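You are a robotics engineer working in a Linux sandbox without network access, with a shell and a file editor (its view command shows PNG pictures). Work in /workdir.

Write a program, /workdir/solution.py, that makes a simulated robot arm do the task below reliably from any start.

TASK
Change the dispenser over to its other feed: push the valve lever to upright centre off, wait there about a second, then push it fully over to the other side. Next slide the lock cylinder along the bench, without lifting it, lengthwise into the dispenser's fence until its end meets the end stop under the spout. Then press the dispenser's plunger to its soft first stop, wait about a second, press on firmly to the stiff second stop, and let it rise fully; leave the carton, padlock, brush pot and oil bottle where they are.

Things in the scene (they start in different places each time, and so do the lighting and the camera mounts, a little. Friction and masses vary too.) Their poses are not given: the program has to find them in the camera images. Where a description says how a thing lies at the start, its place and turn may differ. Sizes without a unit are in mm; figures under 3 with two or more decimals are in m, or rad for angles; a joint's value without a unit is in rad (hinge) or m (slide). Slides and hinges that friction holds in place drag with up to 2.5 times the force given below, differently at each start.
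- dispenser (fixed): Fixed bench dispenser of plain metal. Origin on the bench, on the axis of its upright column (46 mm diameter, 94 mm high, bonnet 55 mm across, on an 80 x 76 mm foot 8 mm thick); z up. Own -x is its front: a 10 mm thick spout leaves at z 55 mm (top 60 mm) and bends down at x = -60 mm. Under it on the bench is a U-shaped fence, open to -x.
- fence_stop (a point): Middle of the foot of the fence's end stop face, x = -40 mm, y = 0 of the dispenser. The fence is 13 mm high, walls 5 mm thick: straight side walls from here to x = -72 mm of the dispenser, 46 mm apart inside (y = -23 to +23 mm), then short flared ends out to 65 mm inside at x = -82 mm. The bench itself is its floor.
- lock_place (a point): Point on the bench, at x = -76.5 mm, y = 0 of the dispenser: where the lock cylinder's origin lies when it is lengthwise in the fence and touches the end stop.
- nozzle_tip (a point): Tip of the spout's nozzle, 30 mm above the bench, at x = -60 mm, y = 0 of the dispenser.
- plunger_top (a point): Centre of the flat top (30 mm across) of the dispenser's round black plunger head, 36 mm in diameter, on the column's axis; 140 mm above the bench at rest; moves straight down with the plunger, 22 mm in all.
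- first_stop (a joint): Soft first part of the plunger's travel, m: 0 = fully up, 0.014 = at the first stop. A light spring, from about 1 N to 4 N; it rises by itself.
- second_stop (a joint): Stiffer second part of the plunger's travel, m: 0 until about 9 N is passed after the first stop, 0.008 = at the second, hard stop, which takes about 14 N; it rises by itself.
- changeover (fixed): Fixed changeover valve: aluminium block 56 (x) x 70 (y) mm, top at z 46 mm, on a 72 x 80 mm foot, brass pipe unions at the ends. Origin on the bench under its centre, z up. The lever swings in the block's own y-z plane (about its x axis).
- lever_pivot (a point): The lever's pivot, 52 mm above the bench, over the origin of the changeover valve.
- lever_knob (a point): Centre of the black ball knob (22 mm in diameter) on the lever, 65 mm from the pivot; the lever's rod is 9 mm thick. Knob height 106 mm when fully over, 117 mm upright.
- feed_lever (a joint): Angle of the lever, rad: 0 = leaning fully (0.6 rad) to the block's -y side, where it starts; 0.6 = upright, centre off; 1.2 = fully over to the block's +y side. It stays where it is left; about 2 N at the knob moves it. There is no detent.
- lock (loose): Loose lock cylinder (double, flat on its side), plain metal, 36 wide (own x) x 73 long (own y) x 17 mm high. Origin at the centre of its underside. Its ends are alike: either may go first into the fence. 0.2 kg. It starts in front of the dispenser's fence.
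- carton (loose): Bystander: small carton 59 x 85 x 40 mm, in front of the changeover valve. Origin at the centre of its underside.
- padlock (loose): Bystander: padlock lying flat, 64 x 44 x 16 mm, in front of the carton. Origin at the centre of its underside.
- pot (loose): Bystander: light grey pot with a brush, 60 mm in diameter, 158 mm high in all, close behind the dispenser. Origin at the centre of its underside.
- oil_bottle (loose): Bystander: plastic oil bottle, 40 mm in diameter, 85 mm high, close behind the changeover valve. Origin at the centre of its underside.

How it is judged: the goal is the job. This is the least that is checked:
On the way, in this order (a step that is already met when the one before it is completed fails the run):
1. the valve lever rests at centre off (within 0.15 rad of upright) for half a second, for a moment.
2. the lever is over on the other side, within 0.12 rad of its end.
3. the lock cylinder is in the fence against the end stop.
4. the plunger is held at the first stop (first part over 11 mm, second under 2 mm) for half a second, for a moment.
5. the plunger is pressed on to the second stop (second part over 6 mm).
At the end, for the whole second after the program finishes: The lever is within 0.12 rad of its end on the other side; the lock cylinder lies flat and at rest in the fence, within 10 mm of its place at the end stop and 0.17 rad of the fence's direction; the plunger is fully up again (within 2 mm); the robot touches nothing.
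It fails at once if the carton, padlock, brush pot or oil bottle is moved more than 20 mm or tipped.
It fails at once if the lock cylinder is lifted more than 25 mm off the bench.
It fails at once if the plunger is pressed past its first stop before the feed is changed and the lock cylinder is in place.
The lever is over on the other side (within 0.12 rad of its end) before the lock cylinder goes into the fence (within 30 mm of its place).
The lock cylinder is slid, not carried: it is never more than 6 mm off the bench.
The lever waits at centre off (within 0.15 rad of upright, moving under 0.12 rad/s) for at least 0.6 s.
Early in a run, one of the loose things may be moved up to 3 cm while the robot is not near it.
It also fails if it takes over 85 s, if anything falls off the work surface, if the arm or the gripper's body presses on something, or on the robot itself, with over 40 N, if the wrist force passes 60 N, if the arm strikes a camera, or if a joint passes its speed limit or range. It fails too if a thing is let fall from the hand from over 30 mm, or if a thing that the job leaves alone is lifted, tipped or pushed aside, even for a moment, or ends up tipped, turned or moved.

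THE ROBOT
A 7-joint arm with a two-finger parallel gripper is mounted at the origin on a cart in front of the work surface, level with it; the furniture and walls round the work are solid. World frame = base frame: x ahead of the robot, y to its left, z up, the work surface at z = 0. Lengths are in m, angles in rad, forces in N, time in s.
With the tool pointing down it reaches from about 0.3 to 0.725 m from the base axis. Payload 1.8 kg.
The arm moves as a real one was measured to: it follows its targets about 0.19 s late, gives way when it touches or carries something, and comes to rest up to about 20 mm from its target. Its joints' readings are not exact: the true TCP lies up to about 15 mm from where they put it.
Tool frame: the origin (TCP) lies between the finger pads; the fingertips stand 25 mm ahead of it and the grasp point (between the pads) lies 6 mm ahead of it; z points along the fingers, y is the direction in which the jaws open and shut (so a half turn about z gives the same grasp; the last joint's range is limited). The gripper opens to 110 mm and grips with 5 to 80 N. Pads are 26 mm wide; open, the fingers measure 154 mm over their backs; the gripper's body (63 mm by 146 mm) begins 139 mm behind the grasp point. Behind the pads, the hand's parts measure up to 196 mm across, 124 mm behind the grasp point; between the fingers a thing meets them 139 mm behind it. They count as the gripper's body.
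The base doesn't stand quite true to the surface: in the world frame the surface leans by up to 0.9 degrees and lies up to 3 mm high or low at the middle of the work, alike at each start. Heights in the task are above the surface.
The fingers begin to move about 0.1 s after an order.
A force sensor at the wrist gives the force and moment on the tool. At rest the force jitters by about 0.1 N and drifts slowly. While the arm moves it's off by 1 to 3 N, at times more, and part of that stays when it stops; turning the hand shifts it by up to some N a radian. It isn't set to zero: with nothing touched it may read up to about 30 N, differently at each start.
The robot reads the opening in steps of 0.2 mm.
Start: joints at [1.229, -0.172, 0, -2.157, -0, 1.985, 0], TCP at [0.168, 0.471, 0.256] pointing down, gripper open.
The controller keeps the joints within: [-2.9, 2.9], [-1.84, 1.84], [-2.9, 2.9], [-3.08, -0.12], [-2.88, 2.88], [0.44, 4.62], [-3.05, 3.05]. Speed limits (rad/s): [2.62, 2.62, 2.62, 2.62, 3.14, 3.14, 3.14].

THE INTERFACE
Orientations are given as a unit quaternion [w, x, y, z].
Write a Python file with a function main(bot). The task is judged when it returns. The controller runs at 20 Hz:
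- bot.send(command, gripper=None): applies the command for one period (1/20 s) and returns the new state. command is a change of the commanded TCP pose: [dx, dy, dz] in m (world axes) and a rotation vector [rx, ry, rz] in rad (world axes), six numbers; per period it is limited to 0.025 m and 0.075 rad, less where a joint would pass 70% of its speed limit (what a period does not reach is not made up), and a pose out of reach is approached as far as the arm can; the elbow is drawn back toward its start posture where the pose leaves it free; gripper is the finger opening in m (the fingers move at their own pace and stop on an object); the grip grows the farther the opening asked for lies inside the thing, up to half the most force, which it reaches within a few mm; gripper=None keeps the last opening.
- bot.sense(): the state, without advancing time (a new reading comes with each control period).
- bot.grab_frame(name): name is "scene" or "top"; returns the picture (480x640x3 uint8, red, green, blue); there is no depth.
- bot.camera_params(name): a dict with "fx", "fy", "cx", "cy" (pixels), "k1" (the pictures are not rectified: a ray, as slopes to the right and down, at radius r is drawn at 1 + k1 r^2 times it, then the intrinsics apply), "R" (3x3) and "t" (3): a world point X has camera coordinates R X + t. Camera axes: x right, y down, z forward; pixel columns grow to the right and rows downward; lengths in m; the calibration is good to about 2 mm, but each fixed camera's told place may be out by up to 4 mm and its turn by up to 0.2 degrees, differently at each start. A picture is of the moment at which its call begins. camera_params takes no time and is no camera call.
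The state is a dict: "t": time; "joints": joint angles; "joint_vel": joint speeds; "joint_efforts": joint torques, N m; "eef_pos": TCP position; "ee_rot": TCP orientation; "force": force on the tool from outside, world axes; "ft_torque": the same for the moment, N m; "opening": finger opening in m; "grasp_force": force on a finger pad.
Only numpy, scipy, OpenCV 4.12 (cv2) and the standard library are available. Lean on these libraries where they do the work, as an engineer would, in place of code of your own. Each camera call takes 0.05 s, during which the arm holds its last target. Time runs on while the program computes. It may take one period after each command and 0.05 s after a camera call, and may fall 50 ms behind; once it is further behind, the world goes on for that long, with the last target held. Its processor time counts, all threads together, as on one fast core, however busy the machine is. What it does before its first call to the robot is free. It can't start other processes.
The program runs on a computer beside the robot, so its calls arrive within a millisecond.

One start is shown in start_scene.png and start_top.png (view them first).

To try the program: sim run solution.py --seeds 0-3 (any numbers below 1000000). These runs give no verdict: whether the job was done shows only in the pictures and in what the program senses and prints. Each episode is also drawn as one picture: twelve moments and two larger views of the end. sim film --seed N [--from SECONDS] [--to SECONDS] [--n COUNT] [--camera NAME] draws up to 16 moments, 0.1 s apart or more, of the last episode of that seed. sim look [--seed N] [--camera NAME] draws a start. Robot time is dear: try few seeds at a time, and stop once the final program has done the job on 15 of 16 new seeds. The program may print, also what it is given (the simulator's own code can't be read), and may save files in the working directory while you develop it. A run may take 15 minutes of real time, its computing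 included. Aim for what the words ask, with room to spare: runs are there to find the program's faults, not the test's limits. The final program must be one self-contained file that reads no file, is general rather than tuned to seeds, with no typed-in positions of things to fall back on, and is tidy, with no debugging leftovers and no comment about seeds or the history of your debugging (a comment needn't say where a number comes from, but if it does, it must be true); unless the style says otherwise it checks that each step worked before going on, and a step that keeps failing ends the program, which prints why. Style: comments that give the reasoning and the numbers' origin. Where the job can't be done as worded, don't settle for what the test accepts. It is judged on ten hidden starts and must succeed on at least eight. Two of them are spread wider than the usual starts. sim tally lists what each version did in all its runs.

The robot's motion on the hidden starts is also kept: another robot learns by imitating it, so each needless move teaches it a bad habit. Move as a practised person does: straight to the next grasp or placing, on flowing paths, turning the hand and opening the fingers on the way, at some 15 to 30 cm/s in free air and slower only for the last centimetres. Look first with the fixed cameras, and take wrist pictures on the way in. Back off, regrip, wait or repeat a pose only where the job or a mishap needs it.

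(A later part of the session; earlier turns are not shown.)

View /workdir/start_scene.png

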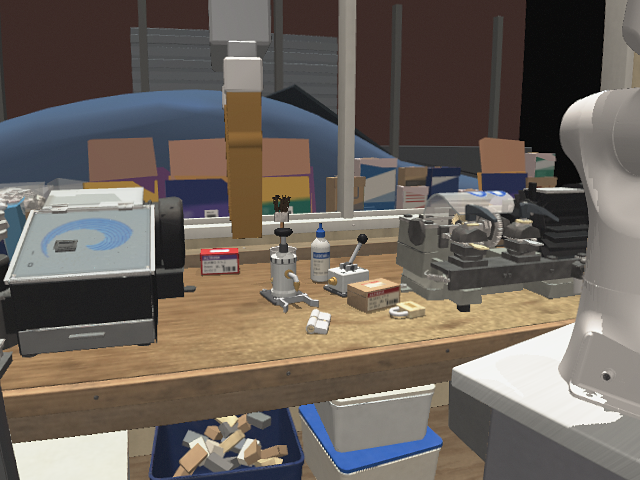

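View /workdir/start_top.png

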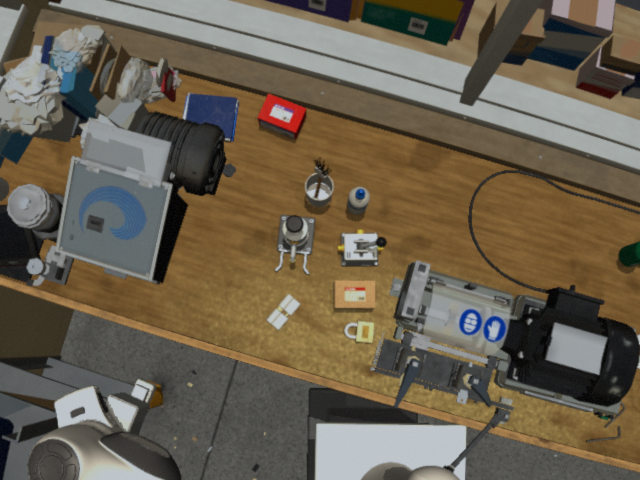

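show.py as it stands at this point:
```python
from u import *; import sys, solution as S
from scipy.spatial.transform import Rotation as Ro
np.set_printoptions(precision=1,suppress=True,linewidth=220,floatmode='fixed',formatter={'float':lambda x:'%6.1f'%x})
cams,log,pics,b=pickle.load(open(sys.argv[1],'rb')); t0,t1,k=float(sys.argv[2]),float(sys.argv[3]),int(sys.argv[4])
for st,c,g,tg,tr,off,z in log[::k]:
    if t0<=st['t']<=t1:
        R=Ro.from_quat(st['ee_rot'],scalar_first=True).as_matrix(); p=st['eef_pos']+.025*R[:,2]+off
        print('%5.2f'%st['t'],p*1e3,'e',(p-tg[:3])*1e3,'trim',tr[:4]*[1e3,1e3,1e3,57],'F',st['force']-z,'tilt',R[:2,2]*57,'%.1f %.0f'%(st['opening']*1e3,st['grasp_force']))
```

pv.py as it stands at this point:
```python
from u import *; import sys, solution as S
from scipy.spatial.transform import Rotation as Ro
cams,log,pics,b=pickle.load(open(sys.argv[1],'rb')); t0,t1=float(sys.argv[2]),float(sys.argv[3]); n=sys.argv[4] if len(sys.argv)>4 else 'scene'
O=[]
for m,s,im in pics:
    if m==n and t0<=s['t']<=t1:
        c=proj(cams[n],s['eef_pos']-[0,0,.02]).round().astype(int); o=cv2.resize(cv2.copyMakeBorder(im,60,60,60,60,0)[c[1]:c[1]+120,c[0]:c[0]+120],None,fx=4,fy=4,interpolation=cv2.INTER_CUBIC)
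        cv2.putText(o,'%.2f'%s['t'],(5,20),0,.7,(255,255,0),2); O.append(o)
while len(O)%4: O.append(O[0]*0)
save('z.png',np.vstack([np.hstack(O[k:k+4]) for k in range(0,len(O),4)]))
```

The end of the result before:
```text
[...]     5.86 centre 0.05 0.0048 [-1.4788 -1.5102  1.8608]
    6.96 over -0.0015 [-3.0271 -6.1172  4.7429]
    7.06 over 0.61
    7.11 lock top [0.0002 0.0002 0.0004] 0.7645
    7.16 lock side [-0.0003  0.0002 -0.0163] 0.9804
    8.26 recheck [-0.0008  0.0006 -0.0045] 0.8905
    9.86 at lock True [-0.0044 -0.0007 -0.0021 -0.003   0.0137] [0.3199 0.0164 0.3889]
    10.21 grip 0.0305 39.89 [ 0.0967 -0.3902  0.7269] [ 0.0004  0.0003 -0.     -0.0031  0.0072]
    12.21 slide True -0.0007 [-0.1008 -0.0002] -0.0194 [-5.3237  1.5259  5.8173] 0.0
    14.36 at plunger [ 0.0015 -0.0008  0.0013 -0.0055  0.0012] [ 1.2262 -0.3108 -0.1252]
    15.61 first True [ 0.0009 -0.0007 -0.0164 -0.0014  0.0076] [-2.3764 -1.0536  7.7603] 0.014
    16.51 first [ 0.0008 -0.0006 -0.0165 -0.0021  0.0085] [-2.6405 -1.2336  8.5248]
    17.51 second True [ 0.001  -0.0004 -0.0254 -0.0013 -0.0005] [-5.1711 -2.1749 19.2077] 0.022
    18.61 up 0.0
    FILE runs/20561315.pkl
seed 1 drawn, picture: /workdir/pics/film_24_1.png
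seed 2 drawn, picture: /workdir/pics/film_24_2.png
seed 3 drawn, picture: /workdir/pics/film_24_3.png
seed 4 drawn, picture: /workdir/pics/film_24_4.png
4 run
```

```bash
cd /workdir; python3 show.py runs/20597214.pkl 9.5 12 1; echo;  python3 show.py runs/20597214.pkl 25.5 26.6 1; echo; python3 show.py runs/20591838.pkl 9.4 12.4 1; sim film --seed 1 --from 10 --to 11.5 --n 16 --camera scene; python3 pv.py runs/20597214.pkl 9 40
```

View /workdir/z.png

```text
 9.57 [ 406.0  169.6   23.6] e [  -7.4   -1.1   13.6] trim [  -0.5    3.4   -0.1   -0.5] F [   0.4    0.1   -0.3] tilt [  -0.7   -0.5] 62.0 0
 9.62 [ 406.1  169.6   19.9] e [  -7.4   -1.1   12.8] trim [   0.2    3.6   -0.6   -0.5] F [  -0.1   -0.3   -0.2] tilt [  -0.7   -0.5] 62.0 0
 9.67 [ 406.3  169.7   16.6] e [  -7.1   -1.0   11.6] trim [   0.9    3.7   -1.0   -0.5] F [   0.4   -0.3   -0.3] tilt [  -0.7   -0.4] 62.0 0
 9.77 [ 407.3  170.3   10.6] e [  -6.1   -0.4    7.1] trim [   1.5    3.7   -1.4   -0.5] F [   0.4   -0.3    0.2] tilt [  -0.6   -0.3] 62.0 0
 9.82 [ 407.4  170.3    7.9] e [  -6.0   -0.4    4.4] trim [   2.1    3.8   -1.7   -0.5] F [   0.5   -0.3   -0.1] tilt [  -0.6   -0.2] 62.0 0
 9.87 [ 407.4  170.3    5.6] e [  -6.1   -0.4    2.1] trim [   2.7    3.8   -1.9   -0.5] F [   0.4   -0.3   -0.4] tilt [  -0.6   -0.2] 62.0 0
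 9.92 [ 407.3  170.3    3.7] e [  -6.1   -0.4    0.2] trim [   3.4    3.9   -2.0   -0.5] F [  -0.2   -0.4   -0.6] tilt [  -0.7   -0.2] 62.0 0
 9.97 [ 407.4  170.4    2.4] e [  -6.0   -0.3   -1.1] trim [   4.0    3.9   -2.0   -0.5] F [  -0.2   -0.3   -0.8] tilt [  -0.7   -0.2] 62.0 0
10.02 [ 407.7  170.5    1.7] e [  -5.7   -0.2   -1.8] trim [   4.6    3.9   -1.9   -0.5] F [  -0.0    0.0   -0.7] tilt [  -0.7   -0.2] 62.0 0
10.07 [ 408.2  170.6    1.4] e [  -5.2   -0.1   -2.1] trim [   5.1    3.9   -1.7   -0.5] F [   0.2   -0.0   -0.5] tilt [  -0.7   -0.2] 62.0 0
10.12 [ 409.0  170.8    1.5] e [  -4.4    0.1   -2.0] trim [   5.7    4.0   -1.5   -0.5] F [   0.1   -0.4   -0.3] tilt [  -0.7   -0.2] 62.0 0
10.17 [ 410.0  170.9    1.8] e [  -3.5    0.2   -1.7] trim [   6.1    3.9   -1.3   -0.5] F [  -0.0   -0.0    0.3] tilt [  -0.6   -0.1] 62.0 0
10.22 [ 411.0  171.0    2.2] e [  -2.4    0.4   -1.3] trim [   6.4    3.9   -1.1   -0.4] F [   0.4   -0.4   -0.3] tilt [  -0.6   -0.1] 62.0 0
10.27 [ 412.0  171.1    2.6] e [  -1.4    0.5   -0.9] trim [   6.7    3.9   -1.0   -0.4] F [   0.6   -0.8   -0.2] tilt [  -0.5   -0.1] 53.1 0
10.32 [ 412.9  171.0    3.0] e [  -0.6    0.4   -0.5] trim [   6.8    3.8   -0.9   -0.4] F [   0.1   -0.6   -0.2] tilt [  -0.4   -0.1] 43.3 0
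10.37 [ 413.5  171.0    3.3] e [   0.1    0.3   -0.2] trim [   6.9    3.8   -0.9   -0.4] F [  -0.3    0.0   -0.2] tilt [  -0.4   -0.0] 37.3 0
10.42 [ 413.9  171.0    3.4] e [   0.5    0.4   -0.1] trim [   6.9    3.8   -0.8   -0.3] F [  -0.0   -0.2   -0.4] tilt [  -0.4   -0.0] 32.6 8
10.47 [ 414.7  171.4    4.0] e [   1.3    0.7    0.5] trim [   6.9    3.8   -0.8   -0.3] F [  -4.0   -1.6   14.3] tilt [  -0.3   -0.0] 28.7 18
10.52 [ 417.2  172.7    6.3] e [   3.7    1.9    2.8] trim [   6.9    3.8   -0.2   -0.3] F [  -0.4   -1.0    5.3] tilt [   0.0    0.1] 27.0 7
10.57 [ 418.9  173.5    7.5] e [   5.3    2.7    4.0] trim [   6.5    3.6   -0.0   -0.3] F [   0.6    0.2    1.0] tilt [   0.2    0.2] 26.3 3
10.62 [ 419.2  173.6    7.6] e [   5.2    2.5    4.1] trim [   6.0    3.3   -0.3   -0.3] F [   0.0    0.1    0.9] tilt [   0.2    0.2] 26.1 3
10.67 [ 419.1  173.5    7.4] e [   4.7    2.1    3.9] trim [   5.4    3.0   -0.7   -0.3] F [  -0.2    0.3    1.8] tilt [   0.2    0.2] 26.1 4
10.72 [ 419.0  173.5    7.4] e [   4.1    1.6    3.9] trim [   4.9    2.8   -0.9   -0.3] F [  -0.5    0.2    2.2] tilt [   0.2    0.2] 26.1 4
10.77 [ 419.0  173.6    7.4] e [   3.3    1.1    3.9] trim [   4.5    2.6   -1.0   -0.4] F [  -0.0    0.2    1.8] tilt [   0.2    0.2] 26.1 4
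10.82 [ 419.0  173.7    7.4] e [   2.3    0.5    3.9] trim [   4.3    2.5   -1.2   -0.4] F [  -0.2    0.6    2.0] tilt [   0.2    0.2] 26.1 4
10.87 [ 418.9  173.8    7.4] e [   1.3   -0.1    3.9] trim [   4.2    2.4   -1.4   -0.5] F [  -0.5    0.1    2.0] tilt [   0.2    0.2] 26.1 4
10.92 [ 418.9  173.9    7.4] e [   0.2   -0.6    3.9] trim [   4.1    2.4   -1.6   -0.5] F [   0.4    0.1    2.2] tilt [   0.2    0.1] 26.1 4
10.97 [ 418.9  174.1    7.4] e [  -1.0   -1.2    3.9] trim [   4.0    2.3   -1.8   -0.5] F [  -0.2   -0.0    2.8] tilt [   0.2    0.1] 26.1 4
11.02 [ 419.1  174.5    7.4] e [  -2.2   -1.6    3.9] trim [   4.0    2.3   -1.9   -0.6] F [  -0.5   -0.3    2.4] tilt [   0.2    0.1] 26.1 4
11.07 [ 419.5  175.0    7.3] e [  -3.3   -1.9    3.8] trim [   3.9    2.3   -2.0   -0.6] F [  -0.9   -0.0    2.7] tilt [   0.2    0.1] 26.1 4
11.12 [ 420.2  175.7    7.3] e [  -4.4   -2.1    3.8] trim [   3.9    2.3   -2.1   -0.7] F [   0.1   -0.3    2.6] tilt [   0.2    0.2] 26.1 4
11.17 [ 421.1  176.4    7.3] e [  -5.4   -2.2    3.8] trim [   3.9    2.3   -2.2   -0.7] F [  -0.2   -0.3    2.5] tilt [   0.3    0.2] 26.1 4
11.22 [ 422.3  177.2    7.3] e [  -6.5   -2.0    3.8] trim [   3.9    2.3   -2.4   -0.8] F [  -0.4    0.5    3.1] tilt [   0.3    0.2] 26.1 4
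11.27 [ 423.7  178.1    7.2] e [  -8.3   -1.7    3.7] trim [   4.0    2.3   -2.4   -0.9] F [  -0.3   -0.1    2.7] tilt [   0.4    0.2] 26.1 4
11.32 [ 425.5  179.0    7.2] e [ -11.3   -1.2    3.7] trim [   4.1    2.3   -2.5   -1.0] F [  -0.7    1.1    3.3] tilt [   0.4    0.2] 26.1 4
11.37 [ 427.6  179.8    7.2] e [ -13.6   -0.6    3.7] trim [   4.2    2.3   -2.5   -1.1] F [  -0.5   -0.2    3.5] tilt [   0.5    0.3] 26.1 4
11.42 [ 430.3  180.6    7.3] e [ -14.0    0.1    3.8] trim [   4.4    2.2   -2.5   -1.2] F [  -0.7   -0.2    2.3] tilt [   0.6    0.3] 26.1 4
11.47 [ 433.8  181.3    7.3] e [ -13.3    0.6    3.8] trim [   4.7    2.1   -2.7   -1.3] F [  -0.1   -0.3    2.3] tilt [   0.7    0.4] 26.1 4
11.52 [ 437.7  181.8    7.3] e [ -12.1    1.0    3.8] trim [   5.0    2.0   -2.8   -1.4] F [  -0.4   -0.7    3.0] tilt [   0.8    0.4] 26.1 4
11.57 [ 441.9  182.2    7.3] e [ -10.6    1.2    3.8] trim [   5.3    1.9   -2.9   -1.4] F [  -0.7   -0.5    3.0] tilt [   0.9    0.5] 26.1 4
11.62 [ 446.1  182.4    7.3] e [  -9.2    1.3    3.8] trim [   5.6    1.7   -3.0   -1.4] F [  -1.2   -0.4    3.7] tilt [   1.0    0.5] 26.1 5
11.67 [ 449.9  182.6    7.3] e [  -8.1    1.4    3.8] trim [   5.7    1.6   -3.0   -1.4] F [  -0.8   -0.9    3.7] tilt [   1.1    0.5] 26.1 5
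11.72 [ 453.5  182.8    7.4] e [  -7.3    1.4    3.9] trim [   5.8    1.4   -3.0   -1.3] F [  -0.3   -0.9    4.1] tilt [   1.2    0.5] 26.1 5
11.77 [ 456.8  183.0    7.4] e [  -6.7    1.4    3.9] trim [   5.7    1.2   -3.0   -1.2] F [  -0.2   -0.3    4.2] tilt [   1.2    0.5] 26.1 5
11.82 [ 459.9  183.2    7.4] e [  -6.4    1.5    3.9] trim [   5.6    1.0   -3.0   -1.1] F [  -0.3   -0.2    4.1] tilt [   1.2    0.5] 26.1 5
11.87 [ 462.7  183.4    7.4] e [  -6.3    1.5    3.9] trim [   5.5    0.9   -3.0   -1.0] F [  -0.8   -0.2    4.3] tilt [   1.2    0.5] 26.1 5
11.92 [ 465.4  183.6    7.5] e [  -6.3    1.7    4.0] trim [   5.4    0.7   -3.0   -0.9] F [  -0.7   -0.0    4.3] tilt [   1.2    0.5] 26.1 5
11.97 [ 468.0  183.9    7.5] e [  -6.5    1.8    4.0] trim [   5.2    0.5   -3.0   -0.8] F [  -0.1   -0.8    4.1] tilt [   1.2    0.5] 26.1 5

25.52 [ 417.4  176.3    3.3] e [  -4.8   -0.8   -0.2] trim [   4.1    0.6   -1.5    0.5] F [   0.3    0.0   -0.7] tilt [  -0.6   -0.5] 62.0 0
25.57 [ 417.5  176.1    2.4] e [  -4.7   -1.0   -1.1] trim [   4.6    0.7   -1.5    0.6] F [   0.4   -0.0   -0.3] tilt [  -0.6   -0.5] 62.0 0
25.62 [ 417.6  175.9    1.9] e [  -4.5   -1.2   -1.6] trim [   5.0    0.8   -1.4    0.6] F [   0.5    0.1   -0.4] tilt [  -0.6   -0.5] 62.0 0
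25.67 [ 417.8  175.7    1.8] e [  -4.3   -1.4   -1.7] trim [   5.5    0.9   -1.2    0.6] F [   0.6   -0.1   -0.2] tilt [  -0.6   -0.5] 62.0 0
25.72 [ 418.2  175.6    1.9] e [  -3.9   -1.5   -1.6] trim [   5.9    1.0   -1.1    0.7] F [   0.3   -0.0   -0.4] tilt [  -0.6   -0.5] 62.0 0
25.77 [ 418.8  175.6    2.2] e [  -3.4   -1.5   -1.3] trim [   6.3    1.2   -0.9    0.7] F [   0.3    0.1   -0.1] tilt [  -0.6   -0.5] 62.0 0
25.82 [ 419.4  175.7    2.6] e [  -2.7   -1.4   -0.9] trim [   6.7    1.3   -0.8    0.7] F [   0.2    0.0   -0.1] tilt [  -0.5   -0.5] 53.1 0
25.87 [ 420.1  175.8    3.0] e [  -2.0   -1.3   -0.5] trim [   6.9    1.4   -0.7    0.7] F [   0.2   -0.1   -0.2] tilt [  -0.5   -0.5] 43.3 0
25.92 [ 420.7  175.8    3.3] e [  -1.4   -1.3   -0.2] trim [   7.1    1.6   -0.7    0.7] F [   0.4   -0.1   -0.3] tilt [  -0.4   -0.4] 37.3 0
25.97 [ 421.2  175.8    3.5] e [  -0.9   -1.2    0.0] trim [   7.3    1.7   -0.6    0.8] F [   0.3   -0.0   -0.3] tilt [  -0.4   -0.4] 32.6 2
26.02 [ 421.9  176.1    3.9] e [  -0.2   -0.9    0.4] trim [   7.3    1.7   -0.6    0.8] F [  -2.5   -0.3    9.7] tilt [  -0.3   -0.4] 28.4 12
26.07 [ 423.7  177.2    5.2] e [   1.6    0.1    1.7] trim [   7.3    1.7   -0.6    0.8] F [  -0.2   -0.4    5.7] tilt [  -0.1   -0.3] 27.0 7
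26.12 [ 425.3  177.9    6.2] e [   3.2    0.9    2.7] trim [   7.3    1.7   -0.6    0.8] F [   0.1   -0.2    2.7] tilt [   0.0   -0.3] 26.3 4
26.17 [ 425.9  178.1    6.6] e [   3.8    1.1    3.1] trim [   7.3    1.7   -0.6    0.8] F [  -0.2    0.1    2.1] tilt [   0.1   -0.2] 26.1 4
26.22 [ 425.9  178.1    6.5] e [   3.8    1.1    3.0] trim [   7.3    1.7   -0.6    0.8] F [   0.1    0.1    1.9] tilt [   0.1   -0.2] 26.1 4
26.27 [ 425.8  178.2    6.5] e [   3.7    1.1    3.0] trim [   7.3    1.7   -0.6    0.8] F [   0.0   -0.0    1.9] tilt [   0.1   -0.2] 26.1 4
26.32 [ 425.9  178.1    6.5] e [   3.8    1.1    3.0] trim [   7.3    1.7   -0.6    0.8] F [   0.1    0.0    1.9] tilt [   0.1   -0.2] 26.1 4
26.37 [ 425.9  178.2    6.5] e [   3.7    1.1    3.0] trim [   7.3    1.7   -0.6    0.8] F [  -0.0    0.2    1.9] tilt [   0.1   -0.2] 26.1 4
26.42 [ 425.9  178.1    6.5] e [   3.7    1.1    3.0] trim [   7.3    1.7   -0.6    0.8] F [  -0.2   -0.0    1.8] tilt [   0.1   -0.2] 26.1 4
26.47 [ 425.8  178.1    6.5] e [   3.7    1.1    3.0] trim [   7.3    1.7   -0.6    0.8] F [  -0.1    0.2    1.7] tilt [   0.1   -0.2] 26.1 4
26.52 [ 425.9  178.1    6.5] e [   3.7    1.1    3.0] trim [   7.3    1.7   -0.6    0.8] F [   0.1    0.2    2.0] tilt [   0.1   -0.2] 26.1 4
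26.57 [ 425.9  178.1    6.5] e [   3.7    1.1    3.0] trim [   7.3    1.7   -0.6    0.8] F [   0.1    0.2    1.8] tilt [   0.1   -0.2] 26.1 4

 9.41 [ 389.4  123.0   16.4] e [  -5.4   -3.3   11.2] trim [   1.7    0.0   -2.5   -0.6] F [   0.1    1.1    0.3] tilt [  -0.6   -0.6] 62.0 0
 9.51 [ 390.7  122.7    9.6] e [  -4.0   -3.6    6.1] trim [   2.2    0.4   -2.9   -0.6] F [   0.2    0.1   -0.3] tilt [  -0.5   -0.6] 62.0 0
 9.56 [ 390.9  122.6    6.5] e [  -3.9   -3.7    3.0] trim [   2.6    0.7   -3.1   -0.6] F [   0.5    0.3   -0.1] tilt [  -0.5   -0.7] 62.0 0
 9.61 [ 390.8  122.6    4.0] e [  -3.9   -3.7    0.5] trim [   3.0    1.1   -3.1   -0.6] F [   0.3    0.5   -0.2] tilt [  -0.5   -0.7] 62.0 0
 9.66 [ 390.7  122.7    2.0] e [  -4.1   -3.6   -1.5] trim [   3.4    1.5   -3.1   -0.6] F [   0.7    0.4   -0.0] tilt [  -0.5   -0.7] 62.0 0
 9.71 [ 390.5  122.9    0.7] e [  -4.2   -3.4   -2.8] trim [   3.8    1.8   -2.9   -0.6] F [   0.4    0.3   -0.3] tilt [  -0.6   -0.7] 62.0 0
 9.76 [ 390.5  123.3   -0.1] e [  -4.3   -3.0   -3.6] trim [   4.2    2.2   -2.6   -0.6] F [  -0.1    0.4   -0.3] tilt [  -0.6   -0.7] 62.0 0
 9.81 [ 390.6  123.7   -0.2] e [  -4.1   -2.6   -3.7] trim [   4.6    2.5   -2.2   -0.6] F [  -0.0    0.7   -0.5] tilt [  -0.6   -0.7] 62.0 0
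 9.86 [ 391.1  124.2   -0.0] e [  -3.6   -2.1   -3.5] trim [   5.1    2.7   -1.9   -0.6] F [   0.2    0.6   -0.2] tilt [  -0.6   -0.7] 62.0 0
 9.91 [ 391.9  124.7    0.4] e [  -2.9   -1.6   -3.1] trim [   5.4    2.9   -1.5   -0.6] F [   0.1    0.2   -0.1] tilt [  -0.5   -0.7] 62.0 0
 9.96 [ 392.8  125.2    1.0] e [  -2.0   -1.1   -2.5] trim [   5.7    3.1   -1.2   -0.6] F [   0.1    0.4   -0.0] tilt [  -0.4   -0.7] 62.0 0
10.01 [ 393.7  125.6    1.5] e [  -1.1   -0.7   -2.0] trim [   5.9    3.2   -1.0   -0.6] F [  -0.0    0.8    0.4] tilt [  -0.3   -0.6] 53.1 0
10.06 [ 394.5  126.0    2.0] e [  -0.3   -0.3   -1.5] trim [   6.0    3.3   -0.7   -0.6] F [   0.3    0.5    0.5] tilt [  -0.2   -0.6] 43.3 0
10.11 [ 395.2  126.2    2.3] e [   0.4   -0.1   -1.2] trim [   6.0    3.3   -0.6   -0.6] F [  -0.3    0.3   -0.3] tilt [  -0.2   -0.6] 37.3 0
10.16 [ 395.6  126.3    2.5] e [   0.8    0.0   -1.0] trim [   6.0    3.3   -0.5   -0.6] F [   0.2    0.8   -0.9] tilt [  -0.1   -0.6] 32.6 15
10.21 [ 395.6  126.4    2.6] e [   0.6   -0.3   -0.9] trim [   6.0    3.3   -1.0   -0.6] F [   0.0    0.5   -1.0] tilt [  -0.1   -0.6] 31.7 40
10.26 [ 395.6  126.4    2.6] e [  -0.1   -1.3   -0.9] trim [   5.9    3.3   -1.6   -0.6] F [   0.2    0.4   -0.8] tilt [  -0.1   -0.6] 31.7 40
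10.31 [ 395.6  126.4    2.5] e [  -1.4   -3.1   -1.0] trim [   5.8    3.3   -2.1   -0.6] F [   0.2    0.4   -0.6] tilt [  -0.1   -0.6] 31.7 40
10.36 [ 395.7  126.6    2.5] e [  -3.0   -5.3   -1.0] trim [   5.8    3.4   -2.6   -0.6] F [   0.1   -0.1   -0.1] tilt [  -0.1   -0.6] 31.7 40
10.41 [ 396.0  127.0    2.5] e [  -5.1   -7.8   -1.0] trim [   5.8    3.5   -3.1   -0.7] F [  -0.4    0.1    0.1] tilt [  -0.1   -0.5] 31.7 40
10.46 [ 396.5  127.9    2.5] e [  -7.4  -10.4   -1.0] trim [   5.8    3.6   -3.5   -0.7] F [  -0.4   -0.2    0.0] tilt [  -0.1   -0.5] 31.7 40
10.51 [ 397.6  129.4    2.5] e [  -9.6  -12.3   -1.0] trim [   5.9    3.7   -3.9   -0.8] F [  -0.2   -0.0    0.1] tilt [  -0.1   -0.5] 31.7 40
10.56 [ 399.2  131.6    2.5] e [ -11.4  -13.2   -1.0] trim [   6.0    3.8   -4.4   -0.8] F [  -0.2   -0.0   -0.3] tilt [  -0.0   -0.5] 31.7 40
10.61 [ 401.4  134.3    2.5] e [ -12.9  -13.2   -1.0] trim [   6.0    3.9   -4.8   -0.8] F [  -0.2   -0.2   -0.2] tilt [   0.1   -0.5] 31.7 40
10.66 [ 404.2  137.4    2.5] e [ -13.9  -12.2   -1.0] trim [   6.1    4.0   -5.3   -0.9] F [   0.1    0.6   -0.2] tilt [   0.2   -0.5] 31.7 40
10.71 [ 407.6  140.7    2.5] e [ -14.5  -10.1   -1.0] trim [   6.2    4.1   -5.8   -0.9] F [  -0.0    1.0    1.0] tilt [   0.3   -0.4] 31.7 40
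10.76 [ 411.6  143.8    2.5] e [ -14.9   -6.9   -1.0] trim [   6.3    4.3   -6.1   -1.0] F [  -0.6    0.7    1.4] tilt [   0.4   -0.4] 31.7 40
10.81 [ 415.9  146.7    2.5] e [ -15.8   -3.3   -1.0] trim [   6.5    4.4   -6.3   -1.0] F [  -0.8    0.2    2.4] tilt [   0.6   -0.4] 31.7 40
10.86 [ 420.6  149.0    2.6] e [ -15.4   -0.0   -0.9] trim [   6.6    4.5   -6.5   -1.1] F [  -1.0   -0.1    3.4] tilt [   0.7   -0.3] 31.7 40
10.91 [ 425.6  150.8    2.6] e [ -13.4    2.4   -0.9] trim [   6.8    4.6   -6.5   -1.2] F [  -0.4   -0.5    3.6] tilt [   0.9   -0.3] 31.7 40
10.96 [ 430.6  152.0    2.6] e [ -11.1    4.2   -0.9] trim [   7.0    4.5   -6.5   -1.3] F [  -0.2    0.1    4.1] tilt [   1.0   -0.2] 31.7 40
11.01 [ 435.3  152.6    2.7] e [  -9.0    5.4   -0.8] trim [   7.1    4.3   -6.4   -1.4] F [  -0.2    0.2    4.5] tilt [   1.1   -0.2] 31.7 40
11.06 [ 439.7  152.6    2.8] e [  -7.4    6.0   -0.7] trim [   7.2    4.0   -6.3   -1.5] F [  -0.5    0.4    4.4] tilt [   1.2   -0.2] 31.7 40
11.11 [ 443.6  152.3    2.8] e [  -6.2    6.3   -0.7] trim [   7.1    3.6   -6.2   -1.5] F [  -1.0    0.7    4.5] tilt [   1.2   -0.2] 31.7 40
11.16 [ 447.1  151.6    2.9] e [  -5.3    6.2   -0.6] trim [   7.0    3.1   -6.1   -1.5] F [  -0.3    0.7    4.2] tilt [   1.2   -0.2] 31.7 40
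11.21 [ 450.3  150.7    2.9] e [  -4.8    5.9   -0.6] trim [   6.8    2.7   -6.0   -1.4] F [  -0.0    0.1    4.4] tilt [   1.2   -0.2] 31.7 40
11.26 [ 453.2  149.7    2.9] e [  -4.5    5.5   -0.6] trim [   6.5    2.3   -5.9   -1.4] F [  -0.1    0.6    3.8] tilt [   1.2   -0.2] 31.7 40
11.31 [ 456.0  148.6    3.0] e [  -4.5    5.0   -0.5] trim [   6.2    1.9   -5.8   -1.3] F [  -0.5    0.2    4.1] tilt [   1.2   -0.2] 31.7 40
11.36 [ 458.5  147.6    3.0] e [  -4.6    4.6   -0.5] trim [   5.9    1.6   -5.7   -1.2] F [  -0.6    0.0    3.4] tilt [   1.2   -0.3] 31.7 40
11.41 [ 461.0  146.6    3.0] e [  -4.9    4.1   -0.5] trim [   5.7    1.3   -5.8   -1.1] F [  -0.2    0.3    4.1] tilt [   1.2   -0.3] 31.7 40
11.46 [ 463.3  145.6    3.1] e [  -5.2    3.8   -0.4] trim [   5.4    1.1   -5.7   -1.0] F [  -0.3    0.6    3.7] tilt [   1.2   -0.3] 31.7 40
11.51 [ 465.6  144.6    3.1] e [  -5.6    3.4   -0.4] trim [   5.2    0.9   -5.7   -0.8] F [  -0.4    0.6    3.6] tilt [   1.2   -0.4] 31.7 40
11.56 [ 467.9  143.7    3.1] e [  -6.0    3.1   -0.4] trim [   5.0    0.7   -5.7   -0.7] F [  -0.2    0.5    3.5] tilt [   1.2   -0.4] 31.7 40
11.61 [ 470.2  142.7    3.2] e [  -6.3    2.7   -0.3] trim [   4.8    0.6   -5.7   -0.6] F [  -0.6    0.8    3.3] tilt [   1.2   -0.4] 31.7 40
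11.66 [ 472.6  141.8    3.2] e [  -6.6    2.4   -0.3] trim [   4.7    0.5   -5.7   -0.4] F [  -0.5    0.6    3.5] tilt [   1.2   -0.4] 31.7 40
11.71 [ 475.0  140.9    3.2] e [  -6.9    2.0   -0.3] trim [   4.7    0.5   -5.7   -0.4] F [  -0.3    0.6    3.6] tilt [   1.2   -0.5] 31.7 40
11.76 [ 477.4  140.0    3.3] e [  -7.2    1.7   -0.2] trim [   4.7    0.5   -5.7   -0.4] F [  -0.1    0.9    3.7] tilt [   1.2   -0.5] 31.7 40
11.81 [ 478.7  139.3    3.2] e [  -8.6    1.7   -0.3] trim [   4.7    0.5   -5.6   -0.4] F [  -4.0    1.2    9.4] tilt [   1.0   -0.5] 31.7 40
11.86 [ 478.7  139.3    3.3] e [ -11.3    2.2   -0.2] trim [   4.7    0.5   -5.0   -0.4] F [  -3.7    1.3    5.2] tilt [   0.7   -0.5] 31.7 40
11.91 [ 478.8  139.2    3.3] e [ -13.9    2.7   -0.2] trim [   4.7    0.5   -4.8   -0.4] F [  -4.5    1.6    5.2] tilt [   0.5   -0.5] 31.7 40
11.96 [ 478.9  139.1    3.3] e [ -16.4    3.2   -0.2] trim [   4.7    0.5   -4.6   -0.4] F [  -5.7    1.5    6.4] tilt [   0.2   -0.6] 31.7 40
12.01 [ 479.0  139.0    3.3] e [  -3.0    0.2   -0.2] trim [   4.7    0.5   -4.6   -0.4] F [  -6.3    1.5    6.0] tilt [  -0.0   -0.6] 31.7 40
12.06 [ 478.9  138.9    3.2] e [  -3.0    0.1   -0.3] trim [   4.7    0.5   -4.6   -0.4] F [  -5.6    1.0    6.5] tilt [  -0.3   -0.6] 31.7 40
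12.11 [ 478.9  138.8    2.9] e [  -3.0   -0.0   -0.6] trim [   4.7    0.5   -4.6   -0.4] F [   0.9    0.5    0.0] tilt [  -0.3   -0.6] 40.3 0
12.16 [ 478.9  138.3    2.3] e [  -3.1   -0.5   -1.2] trim [   4.7    0.5   -4.6   -0.4] F [   0.9    0.4   -0.0] tilt [  -0.4   -0.6] 46.6 0
12.21 [ 478.7  137.7    1.6] e [  -3.2   -1.1   -2.9] trim [   4.7    0.5   -4.6   -0.4] F [   1.2   -0.1   -0.1] tilt [  -0.5   -0.7] 48.9 0
12.26 [ 478.6  137.2    1.0] e [  -3.3   -1.6   -5.5] trim [   5.1    0.6   -4.4   -0.3] F [   1.0   -0.3    0.1] tilt [  -0.5   -0.7] 49.6 0
12.31 [ 478.6  136.9    0.6] e [  -3.3   -1.9   -9.6] trim [   5.4    0.8   -4.1   -0.2] F [   1.0   -0.1   -0.4] tilt [  -0.6   -0.7] 49.9 0
12.36 [ 478.9  136.8    0.7] e [  -3.1   -2.0  -14.8] trim [   5.7    1.0   -3.8   -0.1] F [   0.5    0.2   -0.3] tilt [  -0.5   -0.7] 49.9 0
picture: /workdir/pics/part_1_1.png
```

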